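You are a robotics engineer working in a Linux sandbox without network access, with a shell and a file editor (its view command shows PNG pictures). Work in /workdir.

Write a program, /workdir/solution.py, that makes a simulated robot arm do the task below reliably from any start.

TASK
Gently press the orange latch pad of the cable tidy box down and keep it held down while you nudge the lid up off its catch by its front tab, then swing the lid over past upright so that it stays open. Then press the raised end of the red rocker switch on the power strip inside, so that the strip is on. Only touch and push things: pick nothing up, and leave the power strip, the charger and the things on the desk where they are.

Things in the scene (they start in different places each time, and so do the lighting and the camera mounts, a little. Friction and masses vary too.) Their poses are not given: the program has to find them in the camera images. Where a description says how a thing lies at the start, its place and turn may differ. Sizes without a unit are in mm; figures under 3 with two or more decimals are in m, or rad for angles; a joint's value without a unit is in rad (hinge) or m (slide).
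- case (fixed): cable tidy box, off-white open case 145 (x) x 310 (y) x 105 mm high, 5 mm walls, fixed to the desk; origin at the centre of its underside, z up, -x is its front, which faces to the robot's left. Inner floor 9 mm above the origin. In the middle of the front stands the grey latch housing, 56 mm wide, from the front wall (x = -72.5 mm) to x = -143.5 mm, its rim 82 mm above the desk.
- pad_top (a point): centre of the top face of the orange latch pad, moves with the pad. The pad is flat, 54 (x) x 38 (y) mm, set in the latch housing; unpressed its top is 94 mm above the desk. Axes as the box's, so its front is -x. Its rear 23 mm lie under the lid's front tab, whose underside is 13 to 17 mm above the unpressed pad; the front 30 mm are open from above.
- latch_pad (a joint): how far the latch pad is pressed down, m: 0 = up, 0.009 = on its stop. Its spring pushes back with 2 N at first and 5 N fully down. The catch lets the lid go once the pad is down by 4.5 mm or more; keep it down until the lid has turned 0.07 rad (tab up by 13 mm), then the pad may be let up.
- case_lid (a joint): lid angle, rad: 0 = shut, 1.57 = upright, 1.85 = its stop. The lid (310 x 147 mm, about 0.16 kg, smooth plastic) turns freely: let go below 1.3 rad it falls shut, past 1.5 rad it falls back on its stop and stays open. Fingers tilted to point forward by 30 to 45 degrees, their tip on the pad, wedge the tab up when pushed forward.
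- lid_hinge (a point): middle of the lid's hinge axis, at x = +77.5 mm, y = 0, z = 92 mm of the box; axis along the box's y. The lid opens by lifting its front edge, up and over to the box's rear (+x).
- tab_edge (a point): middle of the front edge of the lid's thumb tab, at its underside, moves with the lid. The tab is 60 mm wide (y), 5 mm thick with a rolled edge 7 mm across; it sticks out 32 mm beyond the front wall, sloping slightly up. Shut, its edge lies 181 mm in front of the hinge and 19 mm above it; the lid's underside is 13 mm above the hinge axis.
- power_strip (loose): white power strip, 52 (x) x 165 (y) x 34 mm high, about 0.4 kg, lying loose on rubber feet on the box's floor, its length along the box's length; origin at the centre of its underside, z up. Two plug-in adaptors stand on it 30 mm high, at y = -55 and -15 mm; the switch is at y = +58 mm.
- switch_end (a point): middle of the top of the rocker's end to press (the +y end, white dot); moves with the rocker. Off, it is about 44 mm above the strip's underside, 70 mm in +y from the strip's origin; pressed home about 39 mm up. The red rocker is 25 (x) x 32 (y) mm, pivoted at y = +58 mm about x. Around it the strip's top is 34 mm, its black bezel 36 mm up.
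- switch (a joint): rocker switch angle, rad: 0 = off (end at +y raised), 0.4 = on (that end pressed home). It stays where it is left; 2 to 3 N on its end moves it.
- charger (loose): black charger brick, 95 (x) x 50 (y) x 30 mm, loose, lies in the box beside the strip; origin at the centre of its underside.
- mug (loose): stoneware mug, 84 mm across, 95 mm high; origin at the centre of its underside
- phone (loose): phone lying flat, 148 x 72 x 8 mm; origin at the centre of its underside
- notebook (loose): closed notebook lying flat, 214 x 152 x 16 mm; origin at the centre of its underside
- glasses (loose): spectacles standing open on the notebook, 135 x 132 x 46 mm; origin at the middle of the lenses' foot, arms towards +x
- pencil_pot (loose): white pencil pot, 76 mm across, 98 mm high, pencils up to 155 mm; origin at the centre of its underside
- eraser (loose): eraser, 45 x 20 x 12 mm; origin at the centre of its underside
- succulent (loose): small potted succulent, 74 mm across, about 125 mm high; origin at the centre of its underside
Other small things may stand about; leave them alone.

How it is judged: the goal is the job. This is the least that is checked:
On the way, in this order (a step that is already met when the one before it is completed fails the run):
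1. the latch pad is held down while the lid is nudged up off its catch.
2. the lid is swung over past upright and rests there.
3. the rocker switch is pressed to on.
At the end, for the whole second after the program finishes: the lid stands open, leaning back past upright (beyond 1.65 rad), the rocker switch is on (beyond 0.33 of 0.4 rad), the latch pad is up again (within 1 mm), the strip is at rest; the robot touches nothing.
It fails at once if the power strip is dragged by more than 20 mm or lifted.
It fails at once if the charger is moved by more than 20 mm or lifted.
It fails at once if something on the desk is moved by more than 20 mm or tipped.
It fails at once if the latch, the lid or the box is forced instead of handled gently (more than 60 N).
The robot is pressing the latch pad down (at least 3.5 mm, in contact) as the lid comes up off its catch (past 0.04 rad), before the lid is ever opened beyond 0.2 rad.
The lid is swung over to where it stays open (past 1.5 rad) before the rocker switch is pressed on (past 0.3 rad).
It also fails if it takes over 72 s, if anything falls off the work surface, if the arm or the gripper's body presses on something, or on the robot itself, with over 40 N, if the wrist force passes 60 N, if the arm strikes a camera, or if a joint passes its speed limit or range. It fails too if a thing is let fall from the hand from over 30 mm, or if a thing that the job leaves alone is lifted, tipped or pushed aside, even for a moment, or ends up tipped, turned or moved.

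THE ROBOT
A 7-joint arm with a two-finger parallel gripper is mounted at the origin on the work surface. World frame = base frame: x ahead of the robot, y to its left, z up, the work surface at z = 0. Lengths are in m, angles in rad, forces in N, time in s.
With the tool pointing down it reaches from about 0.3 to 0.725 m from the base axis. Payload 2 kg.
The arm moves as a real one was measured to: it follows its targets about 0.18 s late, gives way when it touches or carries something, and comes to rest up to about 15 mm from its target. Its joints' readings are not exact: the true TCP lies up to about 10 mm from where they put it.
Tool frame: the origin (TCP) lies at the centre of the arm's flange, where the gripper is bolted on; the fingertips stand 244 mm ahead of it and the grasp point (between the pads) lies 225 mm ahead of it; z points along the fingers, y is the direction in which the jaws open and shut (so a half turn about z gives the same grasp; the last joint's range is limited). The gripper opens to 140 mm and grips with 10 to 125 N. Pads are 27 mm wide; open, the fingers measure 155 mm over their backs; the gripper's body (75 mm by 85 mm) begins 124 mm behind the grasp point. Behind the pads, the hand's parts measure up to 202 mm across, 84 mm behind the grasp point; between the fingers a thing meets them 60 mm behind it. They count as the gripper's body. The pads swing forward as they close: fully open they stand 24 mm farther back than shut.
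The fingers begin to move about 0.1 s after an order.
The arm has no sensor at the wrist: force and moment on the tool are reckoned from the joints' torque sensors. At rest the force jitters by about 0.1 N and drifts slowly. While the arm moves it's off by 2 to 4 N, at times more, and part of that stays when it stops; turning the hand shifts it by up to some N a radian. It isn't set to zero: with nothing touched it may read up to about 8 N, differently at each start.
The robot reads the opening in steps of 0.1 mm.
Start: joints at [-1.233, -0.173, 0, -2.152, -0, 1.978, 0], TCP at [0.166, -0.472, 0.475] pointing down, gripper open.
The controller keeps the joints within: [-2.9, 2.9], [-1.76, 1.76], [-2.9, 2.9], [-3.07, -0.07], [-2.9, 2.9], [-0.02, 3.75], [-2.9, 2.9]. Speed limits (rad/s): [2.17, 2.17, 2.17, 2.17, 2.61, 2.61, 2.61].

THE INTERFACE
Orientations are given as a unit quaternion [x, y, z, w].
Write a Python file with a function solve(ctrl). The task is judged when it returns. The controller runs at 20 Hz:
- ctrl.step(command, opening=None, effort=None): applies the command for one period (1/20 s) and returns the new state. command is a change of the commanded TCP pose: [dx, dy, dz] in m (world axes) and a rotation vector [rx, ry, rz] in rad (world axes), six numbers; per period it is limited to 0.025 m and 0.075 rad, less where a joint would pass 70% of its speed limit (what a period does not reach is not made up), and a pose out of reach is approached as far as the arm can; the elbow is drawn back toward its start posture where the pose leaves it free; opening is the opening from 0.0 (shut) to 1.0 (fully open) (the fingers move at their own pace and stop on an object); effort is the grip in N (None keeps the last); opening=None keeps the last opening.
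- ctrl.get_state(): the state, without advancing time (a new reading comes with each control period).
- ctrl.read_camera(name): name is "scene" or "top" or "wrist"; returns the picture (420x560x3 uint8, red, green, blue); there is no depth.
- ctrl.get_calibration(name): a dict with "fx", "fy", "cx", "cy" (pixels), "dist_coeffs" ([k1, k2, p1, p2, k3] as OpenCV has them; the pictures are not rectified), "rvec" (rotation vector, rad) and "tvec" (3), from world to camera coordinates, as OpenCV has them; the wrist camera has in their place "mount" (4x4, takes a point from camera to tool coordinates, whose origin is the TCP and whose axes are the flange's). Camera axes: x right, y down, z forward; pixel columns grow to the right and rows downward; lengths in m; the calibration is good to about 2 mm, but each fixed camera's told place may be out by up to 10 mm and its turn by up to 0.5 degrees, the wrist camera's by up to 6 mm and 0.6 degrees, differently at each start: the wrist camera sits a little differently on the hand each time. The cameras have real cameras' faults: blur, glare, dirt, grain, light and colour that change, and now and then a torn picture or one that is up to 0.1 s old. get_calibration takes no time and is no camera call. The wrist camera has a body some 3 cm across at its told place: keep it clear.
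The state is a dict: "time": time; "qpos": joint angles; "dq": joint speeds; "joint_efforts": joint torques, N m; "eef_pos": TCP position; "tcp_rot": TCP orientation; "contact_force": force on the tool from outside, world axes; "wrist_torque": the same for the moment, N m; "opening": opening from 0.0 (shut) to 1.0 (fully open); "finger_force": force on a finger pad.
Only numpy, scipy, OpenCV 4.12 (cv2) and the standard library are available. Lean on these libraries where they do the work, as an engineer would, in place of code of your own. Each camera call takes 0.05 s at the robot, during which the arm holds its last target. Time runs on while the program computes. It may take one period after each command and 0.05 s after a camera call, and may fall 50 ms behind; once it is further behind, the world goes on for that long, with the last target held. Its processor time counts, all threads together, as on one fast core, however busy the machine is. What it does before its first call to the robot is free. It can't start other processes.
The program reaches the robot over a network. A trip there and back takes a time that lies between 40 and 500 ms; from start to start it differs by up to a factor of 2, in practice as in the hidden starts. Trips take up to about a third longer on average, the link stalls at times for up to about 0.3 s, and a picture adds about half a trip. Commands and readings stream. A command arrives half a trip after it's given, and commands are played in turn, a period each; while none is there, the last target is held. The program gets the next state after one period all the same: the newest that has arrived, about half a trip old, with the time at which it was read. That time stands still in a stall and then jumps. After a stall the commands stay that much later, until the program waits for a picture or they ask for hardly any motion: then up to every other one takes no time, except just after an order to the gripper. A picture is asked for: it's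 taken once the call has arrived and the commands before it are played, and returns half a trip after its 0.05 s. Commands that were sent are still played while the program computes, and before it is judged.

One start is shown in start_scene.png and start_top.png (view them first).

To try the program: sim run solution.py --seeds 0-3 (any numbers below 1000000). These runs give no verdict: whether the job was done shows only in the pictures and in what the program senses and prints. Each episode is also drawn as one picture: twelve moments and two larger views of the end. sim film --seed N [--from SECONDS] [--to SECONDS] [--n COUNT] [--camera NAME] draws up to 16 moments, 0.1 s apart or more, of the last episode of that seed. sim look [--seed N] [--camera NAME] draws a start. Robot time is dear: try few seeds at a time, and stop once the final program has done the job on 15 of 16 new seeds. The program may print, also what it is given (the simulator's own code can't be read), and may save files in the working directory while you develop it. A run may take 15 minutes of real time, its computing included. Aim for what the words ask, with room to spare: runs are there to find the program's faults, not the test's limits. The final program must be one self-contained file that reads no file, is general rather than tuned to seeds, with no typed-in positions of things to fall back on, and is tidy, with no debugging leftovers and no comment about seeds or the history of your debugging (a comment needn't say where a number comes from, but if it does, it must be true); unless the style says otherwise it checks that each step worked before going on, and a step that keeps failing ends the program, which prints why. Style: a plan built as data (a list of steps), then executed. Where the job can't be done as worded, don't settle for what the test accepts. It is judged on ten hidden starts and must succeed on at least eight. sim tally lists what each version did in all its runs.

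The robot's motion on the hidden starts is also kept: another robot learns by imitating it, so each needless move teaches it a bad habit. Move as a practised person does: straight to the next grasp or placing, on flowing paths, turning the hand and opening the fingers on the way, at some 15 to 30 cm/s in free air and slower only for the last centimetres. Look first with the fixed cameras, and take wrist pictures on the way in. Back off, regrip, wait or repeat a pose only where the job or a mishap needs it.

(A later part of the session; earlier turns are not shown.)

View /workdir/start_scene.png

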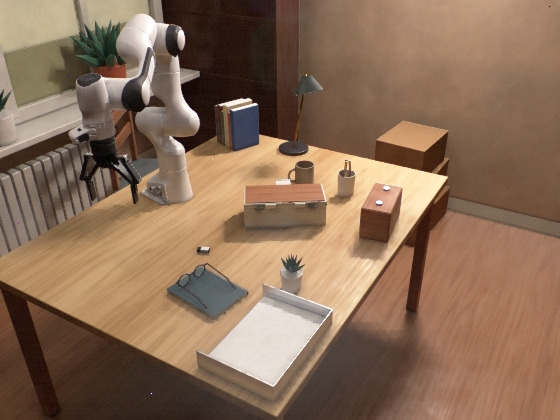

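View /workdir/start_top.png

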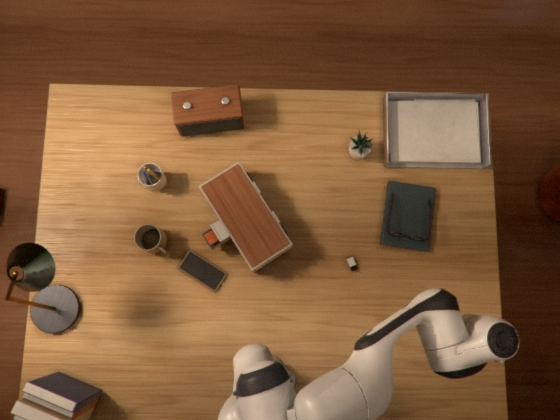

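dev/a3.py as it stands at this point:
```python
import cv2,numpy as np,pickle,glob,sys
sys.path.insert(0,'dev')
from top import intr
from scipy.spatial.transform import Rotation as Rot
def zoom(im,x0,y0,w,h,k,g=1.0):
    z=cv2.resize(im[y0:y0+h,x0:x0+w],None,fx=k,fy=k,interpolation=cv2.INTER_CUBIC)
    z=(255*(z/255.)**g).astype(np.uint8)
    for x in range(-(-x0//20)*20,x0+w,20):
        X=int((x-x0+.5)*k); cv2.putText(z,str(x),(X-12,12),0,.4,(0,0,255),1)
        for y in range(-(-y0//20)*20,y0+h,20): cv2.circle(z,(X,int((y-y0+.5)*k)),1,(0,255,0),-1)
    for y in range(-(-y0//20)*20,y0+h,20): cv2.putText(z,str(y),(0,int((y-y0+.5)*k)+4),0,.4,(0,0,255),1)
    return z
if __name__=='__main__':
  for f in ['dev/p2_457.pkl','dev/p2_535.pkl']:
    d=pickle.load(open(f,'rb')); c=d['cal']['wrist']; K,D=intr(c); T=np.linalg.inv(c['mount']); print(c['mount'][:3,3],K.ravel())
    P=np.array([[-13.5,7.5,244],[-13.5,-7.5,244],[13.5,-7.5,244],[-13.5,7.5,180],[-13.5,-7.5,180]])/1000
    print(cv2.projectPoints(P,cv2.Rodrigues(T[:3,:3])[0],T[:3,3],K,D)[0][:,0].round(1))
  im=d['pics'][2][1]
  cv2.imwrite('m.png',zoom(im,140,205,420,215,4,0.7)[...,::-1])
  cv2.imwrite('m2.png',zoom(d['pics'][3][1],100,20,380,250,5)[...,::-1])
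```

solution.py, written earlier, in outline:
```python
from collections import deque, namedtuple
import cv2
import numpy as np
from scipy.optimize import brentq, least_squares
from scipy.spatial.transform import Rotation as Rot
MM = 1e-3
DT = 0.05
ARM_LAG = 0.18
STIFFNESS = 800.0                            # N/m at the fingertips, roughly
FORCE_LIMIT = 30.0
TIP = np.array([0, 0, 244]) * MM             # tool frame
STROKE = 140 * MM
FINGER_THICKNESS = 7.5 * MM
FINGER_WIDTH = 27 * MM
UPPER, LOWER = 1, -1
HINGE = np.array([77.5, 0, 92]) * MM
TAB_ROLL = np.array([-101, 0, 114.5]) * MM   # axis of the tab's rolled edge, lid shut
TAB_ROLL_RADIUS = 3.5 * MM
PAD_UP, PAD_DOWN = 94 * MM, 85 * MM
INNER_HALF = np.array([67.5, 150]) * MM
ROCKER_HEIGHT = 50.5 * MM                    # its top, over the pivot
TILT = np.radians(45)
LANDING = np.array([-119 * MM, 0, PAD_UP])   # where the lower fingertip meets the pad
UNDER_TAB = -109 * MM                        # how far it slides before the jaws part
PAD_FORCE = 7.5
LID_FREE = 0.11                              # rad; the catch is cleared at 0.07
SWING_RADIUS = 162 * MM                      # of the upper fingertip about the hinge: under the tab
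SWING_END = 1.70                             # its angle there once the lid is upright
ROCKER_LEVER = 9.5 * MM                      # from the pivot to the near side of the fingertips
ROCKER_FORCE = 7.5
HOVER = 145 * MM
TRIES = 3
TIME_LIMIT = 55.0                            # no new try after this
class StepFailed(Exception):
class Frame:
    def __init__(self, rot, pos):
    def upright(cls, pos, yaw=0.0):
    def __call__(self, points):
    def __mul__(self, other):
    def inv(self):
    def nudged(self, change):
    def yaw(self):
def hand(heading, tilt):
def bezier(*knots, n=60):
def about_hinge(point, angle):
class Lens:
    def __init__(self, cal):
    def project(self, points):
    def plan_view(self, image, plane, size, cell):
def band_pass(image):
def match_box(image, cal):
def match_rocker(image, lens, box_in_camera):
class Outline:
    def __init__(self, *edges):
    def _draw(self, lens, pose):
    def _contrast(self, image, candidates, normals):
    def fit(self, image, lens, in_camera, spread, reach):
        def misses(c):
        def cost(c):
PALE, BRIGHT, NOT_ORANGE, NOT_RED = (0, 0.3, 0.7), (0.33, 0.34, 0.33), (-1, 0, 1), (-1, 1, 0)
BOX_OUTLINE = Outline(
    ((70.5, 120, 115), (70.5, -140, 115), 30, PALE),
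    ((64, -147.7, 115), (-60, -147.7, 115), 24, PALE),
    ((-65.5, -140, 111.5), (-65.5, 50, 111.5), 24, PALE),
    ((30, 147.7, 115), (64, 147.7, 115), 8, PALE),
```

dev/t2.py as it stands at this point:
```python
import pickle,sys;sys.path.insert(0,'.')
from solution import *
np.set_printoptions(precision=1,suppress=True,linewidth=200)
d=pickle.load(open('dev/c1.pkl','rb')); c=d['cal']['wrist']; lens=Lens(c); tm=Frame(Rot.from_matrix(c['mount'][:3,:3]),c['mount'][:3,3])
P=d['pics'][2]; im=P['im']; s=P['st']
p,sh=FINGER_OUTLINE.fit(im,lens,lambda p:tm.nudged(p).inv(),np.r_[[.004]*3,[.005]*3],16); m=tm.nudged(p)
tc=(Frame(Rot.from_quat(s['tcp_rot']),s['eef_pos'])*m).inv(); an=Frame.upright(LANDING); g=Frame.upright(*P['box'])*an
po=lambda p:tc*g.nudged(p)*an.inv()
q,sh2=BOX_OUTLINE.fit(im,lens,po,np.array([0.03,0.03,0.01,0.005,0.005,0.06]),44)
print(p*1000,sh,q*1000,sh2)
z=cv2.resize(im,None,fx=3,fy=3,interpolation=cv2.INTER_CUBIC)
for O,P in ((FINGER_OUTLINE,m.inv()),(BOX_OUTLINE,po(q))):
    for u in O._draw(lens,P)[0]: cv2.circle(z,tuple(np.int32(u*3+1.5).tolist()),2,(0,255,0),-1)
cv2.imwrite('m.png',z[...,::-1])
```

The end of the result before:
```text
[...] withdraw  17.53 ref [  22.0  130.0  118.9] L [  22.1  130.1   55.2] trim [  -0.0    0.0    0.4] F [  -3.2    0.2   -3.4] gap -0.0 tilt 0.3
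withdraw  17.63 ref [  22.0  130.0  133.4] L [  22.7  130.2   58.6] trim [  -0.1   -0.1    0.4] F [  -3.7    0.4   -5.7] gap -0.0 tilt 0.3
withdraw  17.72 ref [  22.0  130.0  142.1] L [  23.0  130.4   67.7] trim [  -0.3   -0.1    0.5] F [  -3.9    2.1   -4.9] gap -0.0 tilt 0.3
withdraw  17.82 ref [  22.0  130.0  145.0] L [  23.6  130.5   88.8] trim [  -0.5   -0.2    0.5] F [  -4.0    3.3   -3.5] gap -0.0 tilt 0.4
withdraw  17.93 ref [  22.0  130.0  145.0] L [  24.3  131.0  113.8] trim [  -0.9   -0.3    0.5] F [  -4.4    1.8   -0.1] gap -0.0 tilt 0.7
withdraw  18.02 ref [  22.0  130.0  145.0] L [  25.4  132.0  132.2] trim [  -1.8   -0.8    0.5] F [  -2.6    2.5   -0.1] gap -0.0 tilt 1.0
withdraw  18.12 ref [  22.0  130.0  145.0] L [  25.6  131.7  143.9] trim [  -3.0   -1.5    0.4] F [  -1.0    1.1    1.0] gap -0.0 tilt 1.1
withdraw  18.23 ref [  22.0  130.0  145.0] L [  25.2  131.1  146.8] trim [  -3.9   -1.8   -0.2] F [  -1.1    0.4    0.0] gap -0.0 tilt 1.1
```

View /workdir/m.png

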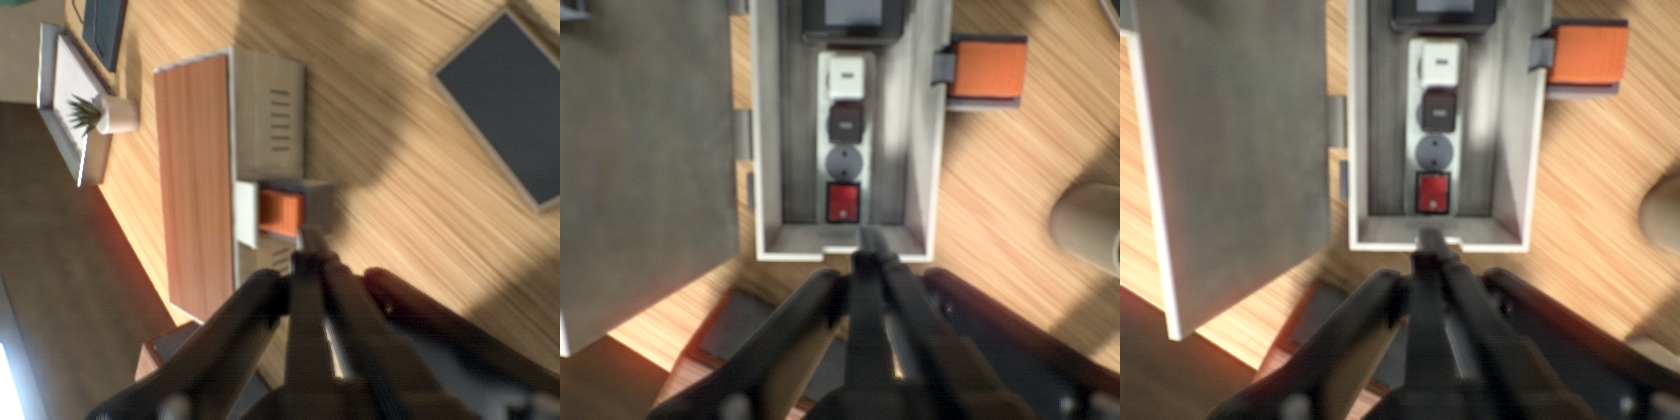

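```bash
cd /workdir; cp dev/logs/31049.pkl dev/c2.pkl; sed -i "s#dev/c1.pkl#dev/c2.pkl#; s/d\['pics'\]\[2\]/d['pics'][1]/; s/0.005,0.005,0.06/0.012,0.012,0.06/" dev/t2.py; python3 dev/t2.py; python3 -c "
import pickle,cv2,sys,numpy as np
sys.path.insert(0,'dev');from a3 import zoom
d=pickle.load(open('dev/logs/31049.pkl','rb'));P=[p['im'] for p in d['pics'][2:]]
cv2.imwrite('m2.png',np.hstack([zoom(P[0],230,160,110,110,8,.7),zoom(P[1],260,150,110,110,8,.7)])[...,::-1])"; sim film --seed 1 --from 7.6 --to 10.2 --n 12 --camera wrist;  sim film --seed 1 --from 15.6 --to 17.8 --n 4 --camera wrist
```

View /workdir/m.png

View /workdir/m2.png

View /workdir/pics/part_4_1.png

View /workdir/pics/part_5_1.png

```text
[ 3.7 -1.4 -0.5  3.1  0.  -4.7] 0.7692307692307693 [ 18.6   2.8   6.6  28.1 -28.7  20.8] 0.7711864406779662
picture: /workdir/pics/part_4_1.png
picture: /workdir/pics/part_5_1.png
```

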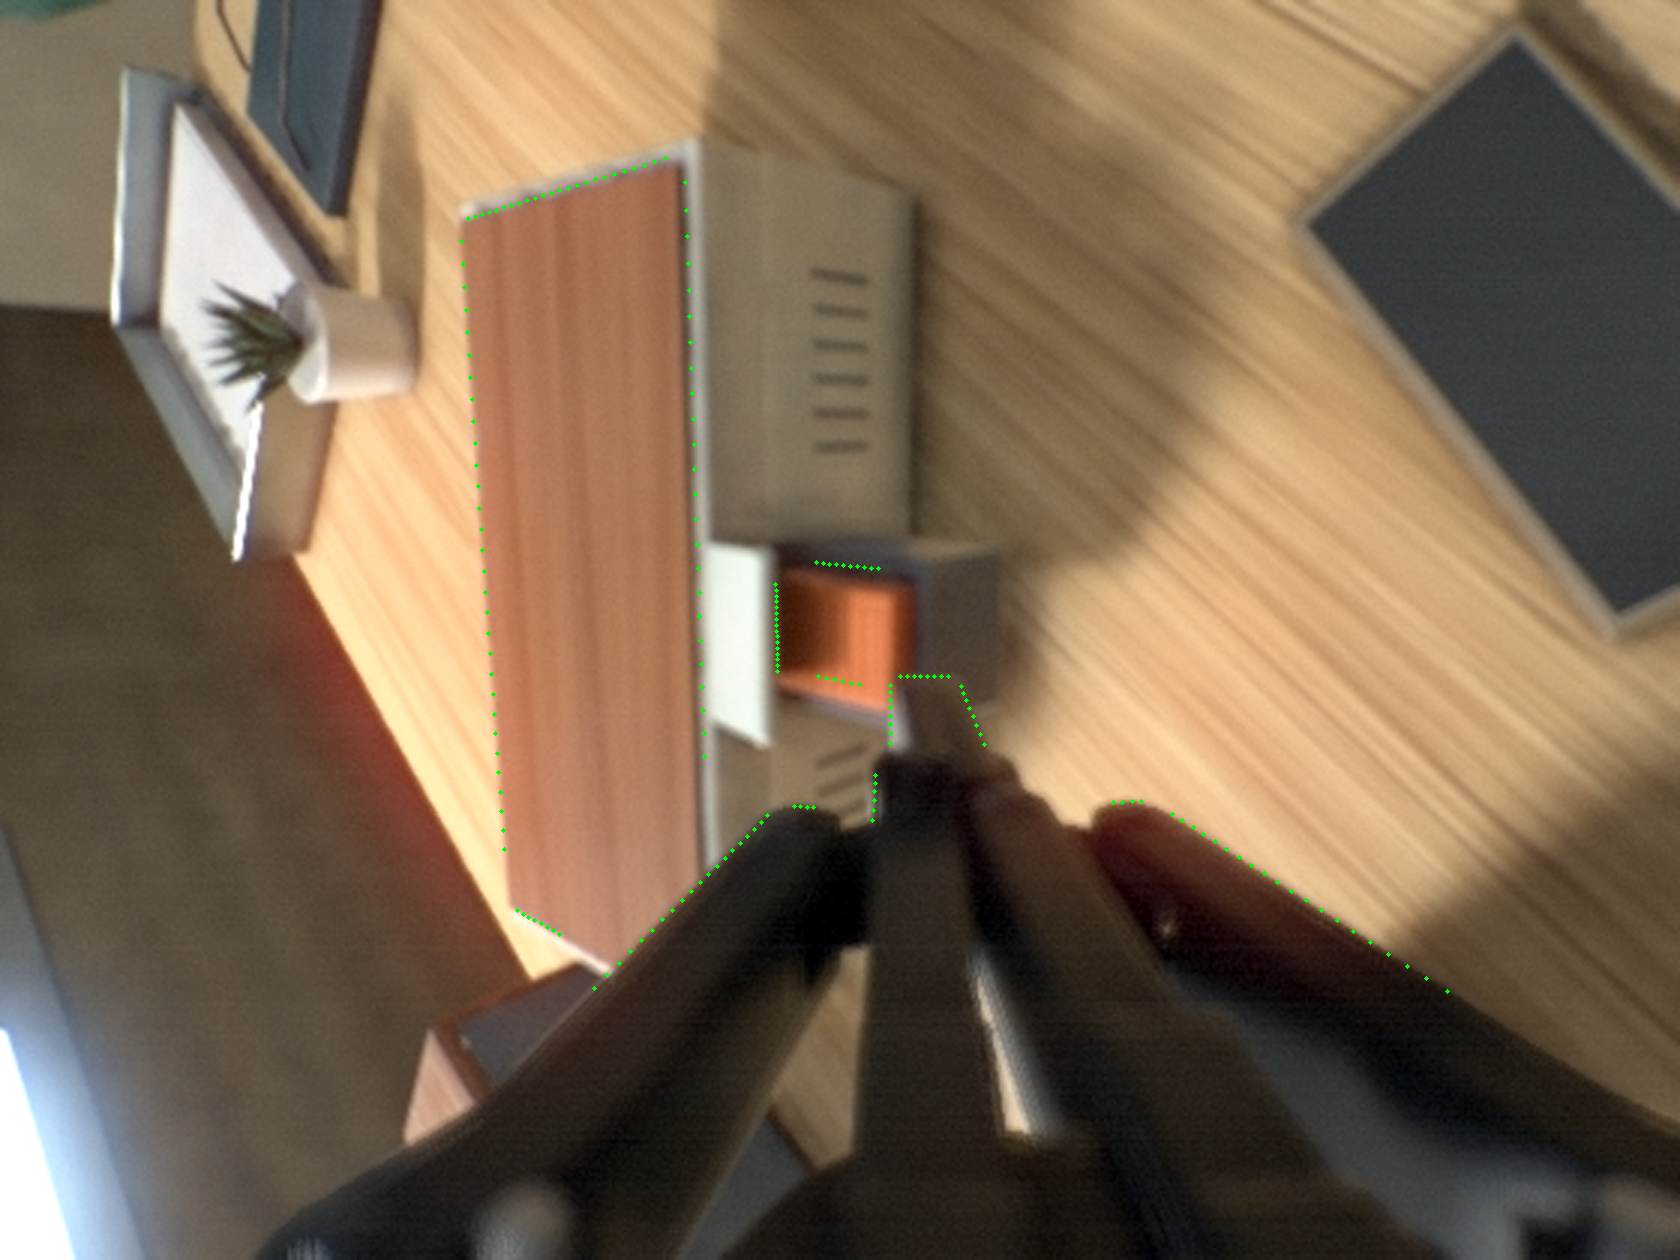

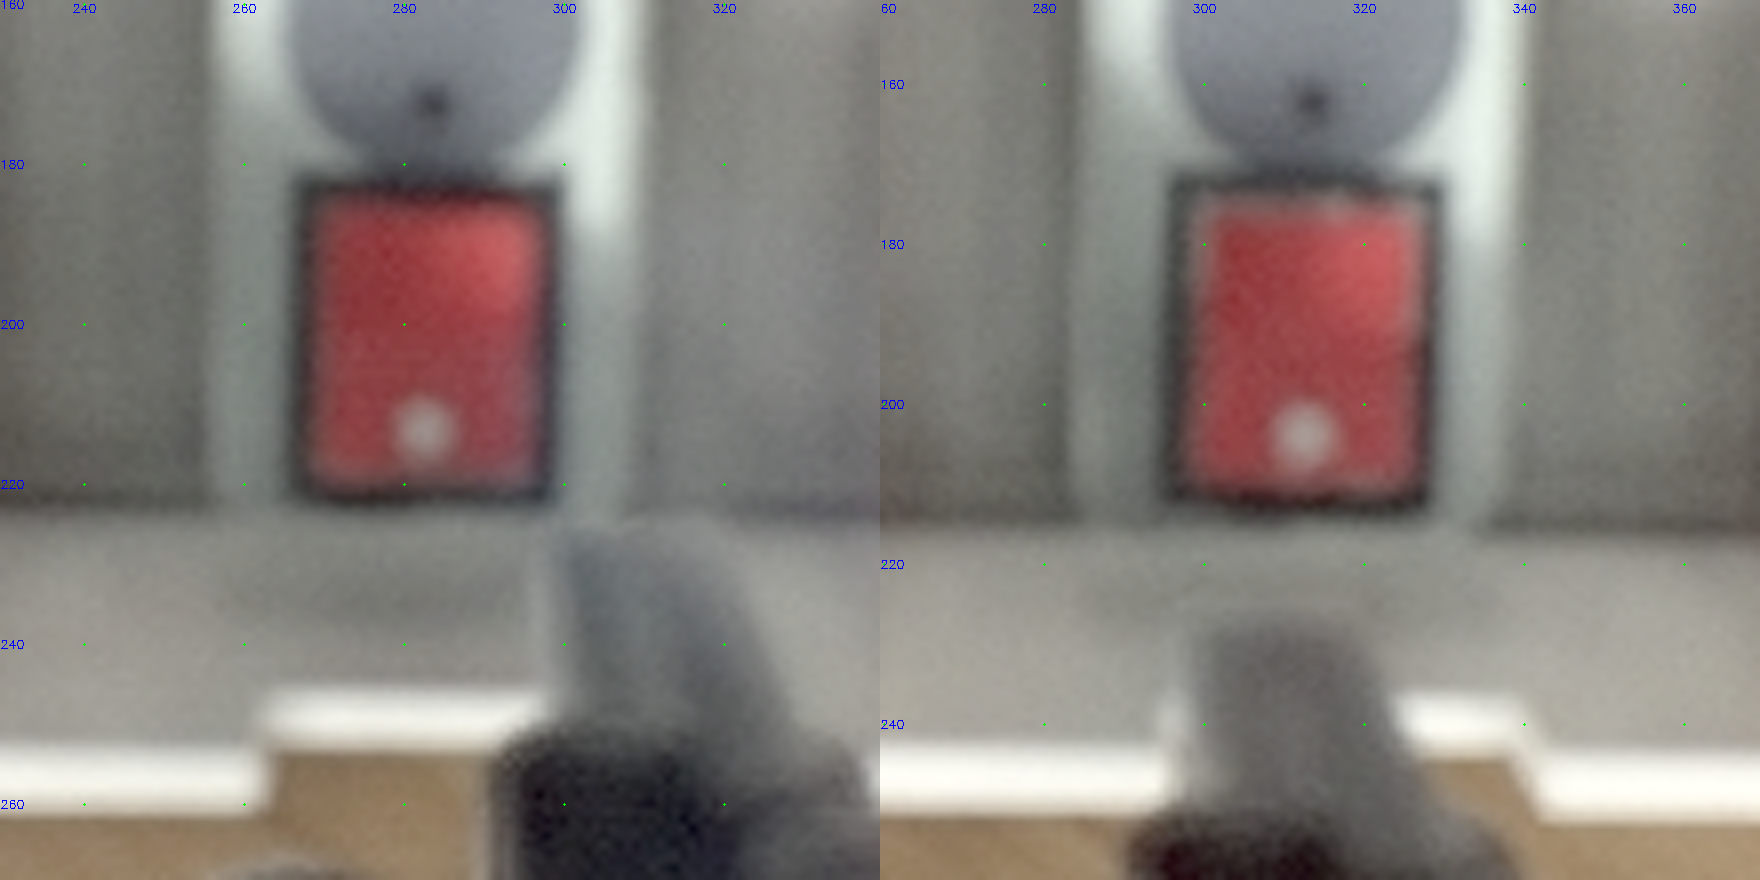

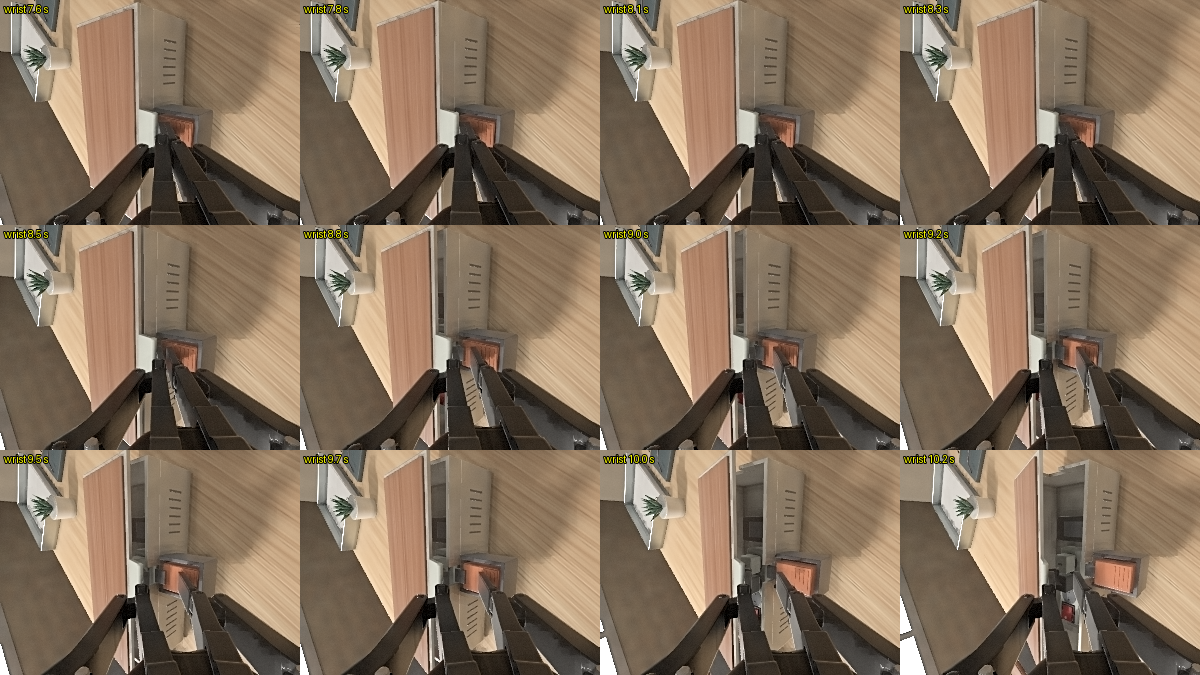

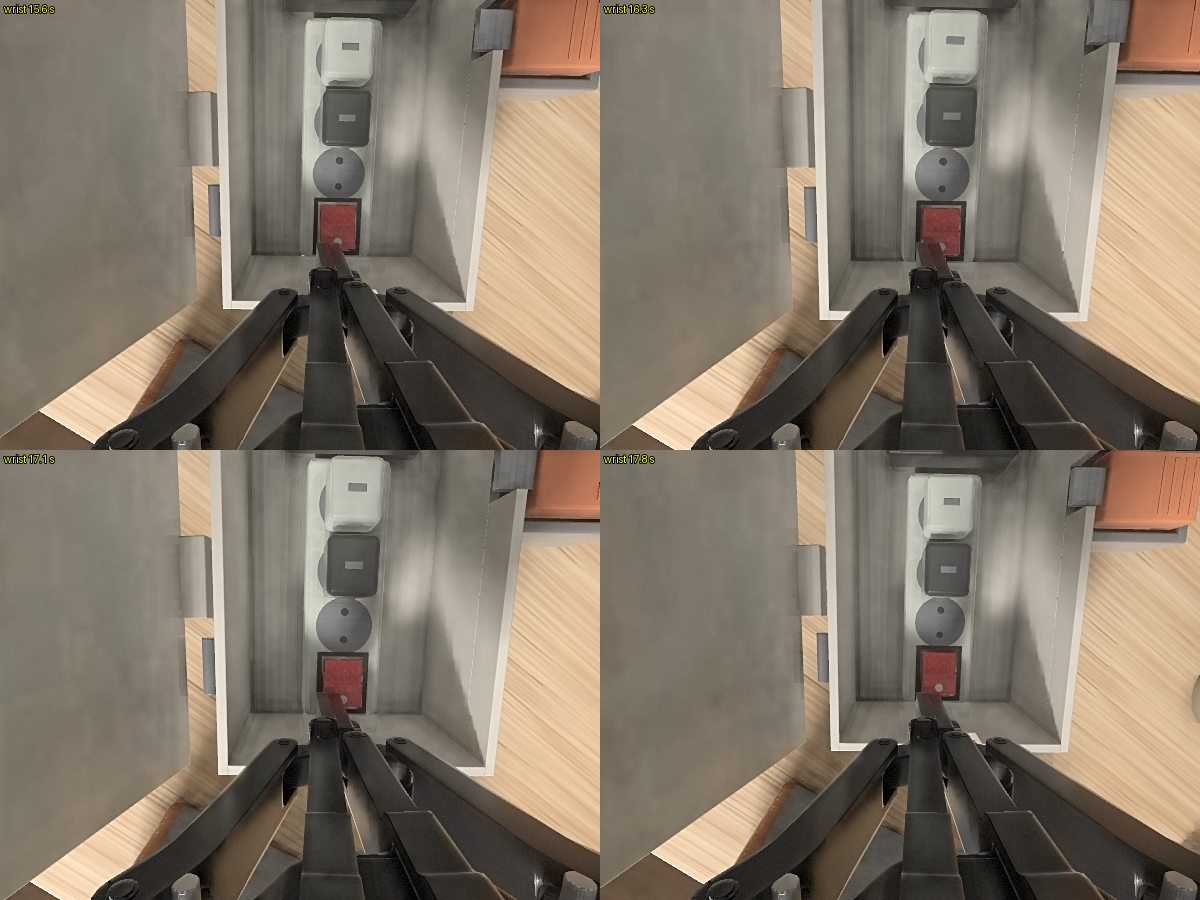

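```bash
cd /workdir; cat > dev/t3.py <<'E'
import pickle,sys;sys.path.insert(0,'.')
from solution import *
np.set_printoptions(precision=1,suppress=True,linewidth=200)
for f,i,uv in [('dev/c1.pkl',2,[(159,65),(245,51),(162,302),(271,182),(265.5,248),(312,195)]),('dev/c2.pkl',1,[(154,74),(227,54.5),(170,303),(258,182),(256,249),(301,196)])]:
    d=pickle.load(open(f,'rb')); c=d['cal']['wrist']; lens=Lens(c); tm=Frame(Rot.from_matrix(c['mount'][:3,:3]),c['mount'][:3,3]).nudged(np.array([3.7,-1.4,0,0,0,-4.7])/1000)
    P=d['pics'][i]; s=P['st']
    X=np.array([(70.5,-147.7,115),(-65.5,-147.7,115),(70.5,147.7,115),(-103.7,-30,112.5),(-103.7,30,112.5),(-134.5,-19,94)])/1000
    tc=(Frame(Rot.from_quat(s['tcp_rot']),s['eef_pos'])*tm).inv(); an=Frame.upright(LANDING); g=Frame.upright([0.535,0.069,0],-0.9163)*an
    r=least_squares(lambda p:(lens.project((tc*g.nudged(p)*an.inv())(X))-uv).ravel(),np.zeros(6))
    print(r.x*1000,r.fun,s['time'],s['dq']*1000, np.round(s['qpos'],2).tolist())
    for l in d['log']:
        if abs(l['st']['time']-s['time'])<0.6: print(round(l['st']['time'],2),l['st']['dq']*1000)
E
python3 dev/t3.py
```

```text
[ 14.7  10.1  12.5  37.3  -6.2 -12.3] [ 0.8 -0.1 -0.8 -1.  -0.6  0.6  0.2  0.4  2.4 -2.1 -2.1  2.3] 7.0917 [ 64.2  -0.7 -57.2   7.2  -3.6  -6.9  85.1] [0.5, -0.07, 0.32, -2.32, -0.71, 2.0, 0.54]
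6.53 [  69.1  -12.6 -106.6   -0.1   -3.1   -1.3 1054.8]
6.58 [  72.   -13.2 -103.3    0.9   -8.9    1.6  983.9]
6.62 [  73.5  -12.7 -100.5   -0.2  -10.5   -0.5  901.6]
6.67 [ 76.5  -8.1 -98.5   3.6 -11.4  -0.1 806.5]
6.72 [ 78.6  -4.2 -95.    1.9 -11.3   1.1 706.4]
6.76 [ 81.4  -3.6 -94.5   6.  -10.6   2.  636.5]
7.15 [ 42.1  -0.7 -35.7   5.5   0.2  -6.9  54.9]
7.2 [ 28.2  -0.8 -24.5   4.6  -1.7  -4.4  37.5]
7.24 [ 19.2   1.1 -16.4   2.1  -0.3  -2.9  26.4]
7.3 [ 11.8   0.8 -10.4   0.2  -0.5   0.7  16.3]
7.35 [ 14.8  -0.6 -13.    0.6  -3.   -1.4  12.6]
7.4 [ 30.9   0.2 -35.1   0.7 -11.4  -0.2   7.4]
7.44 [ 38.8   0.4 -57.    0.1 -23.8   0.8   9. ]
7.5 [ 41.9  -0.5 -88.4   0.  -50.2   0.4   6. ]
7.55 [  34.3   -1.  -107.9    0.1  -69.1   -0.3   -0.7]
7.6 [  25.8    9.2 -119.4   -1.1  -81.9   -0.1    2. ]
7.65 [  21.8   28.  -131.    -1.2  -92.5    9.6    2.1]
7.69 [  16.9   43.2 -137.6  -15.4 -100.1   46.8    7.5]
[12.2  8.9 12.3 28.1 -8.6  3.7] [ 0.8 -0.5 -0.2 -1.1 -0.5  1.   0.5  1.7  3.2 -2.  -3.5  1. ] 4.5 [ 218.3  -50.1 -214.9   -6.    56.5    0.7  -43.4] [-0.6, -0.18, 1.47, -2.34, -0.64, 2.05, 0.6]
3.93 [-159.4   -0.9  131.5   88.8    2.     2.2    1.1]
3.98 [-109.6   -0.8   94.1   78.6    1.4    1.2   -1.1]
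4.03 [-38.4   1.3  31.2  67.8  -0.7  -0.1  -0.3]
4.08 [-4.   0.  -0.3 57.5  2.3  0.1  0.9]
4.12 [ 0.5 -0.3  0.7 44.5  5.1  1.5 -1. ]
4.18 [  9.4   0.7 -14.   26.6  29.6   1.3  -0.2]
4.62 [ 89.6 -37.6 -77.5  -4.8  20.2   1.3  -8.4]
4.67 [ 59.8 -31.5 -47.   -4.   11.9   0.5  -3.1]
4.72 [ 38.5 -22.9 -30.3  -4.    8.1   1.   -2.3]
4.77 [ 25.4 -17.9 -20.2  -5.2   5.2   2.    0.2]
4.82 [ 28.8 -11.6 -30.7  -8.2   3.7   0.7  -2.1]
4.87 [  96.5  -16.3 -108.1  -33.9    8.5    0.6  -16. ]
4.92 [  92.8  -17.8 -125.2  -62.4   -1.3    0.7  -11.6]
4.97 [  71.2  -19.4 -136.4  -94.1    0.7   25.6   -9.5]
5.02 [  41.6  -24.3 -148.  -131.4   -0.8  104.3  -18.3]
5.06 [  15.6  -25.8 -157.2 -156.9   -0.5  159.6  -25.1]
```

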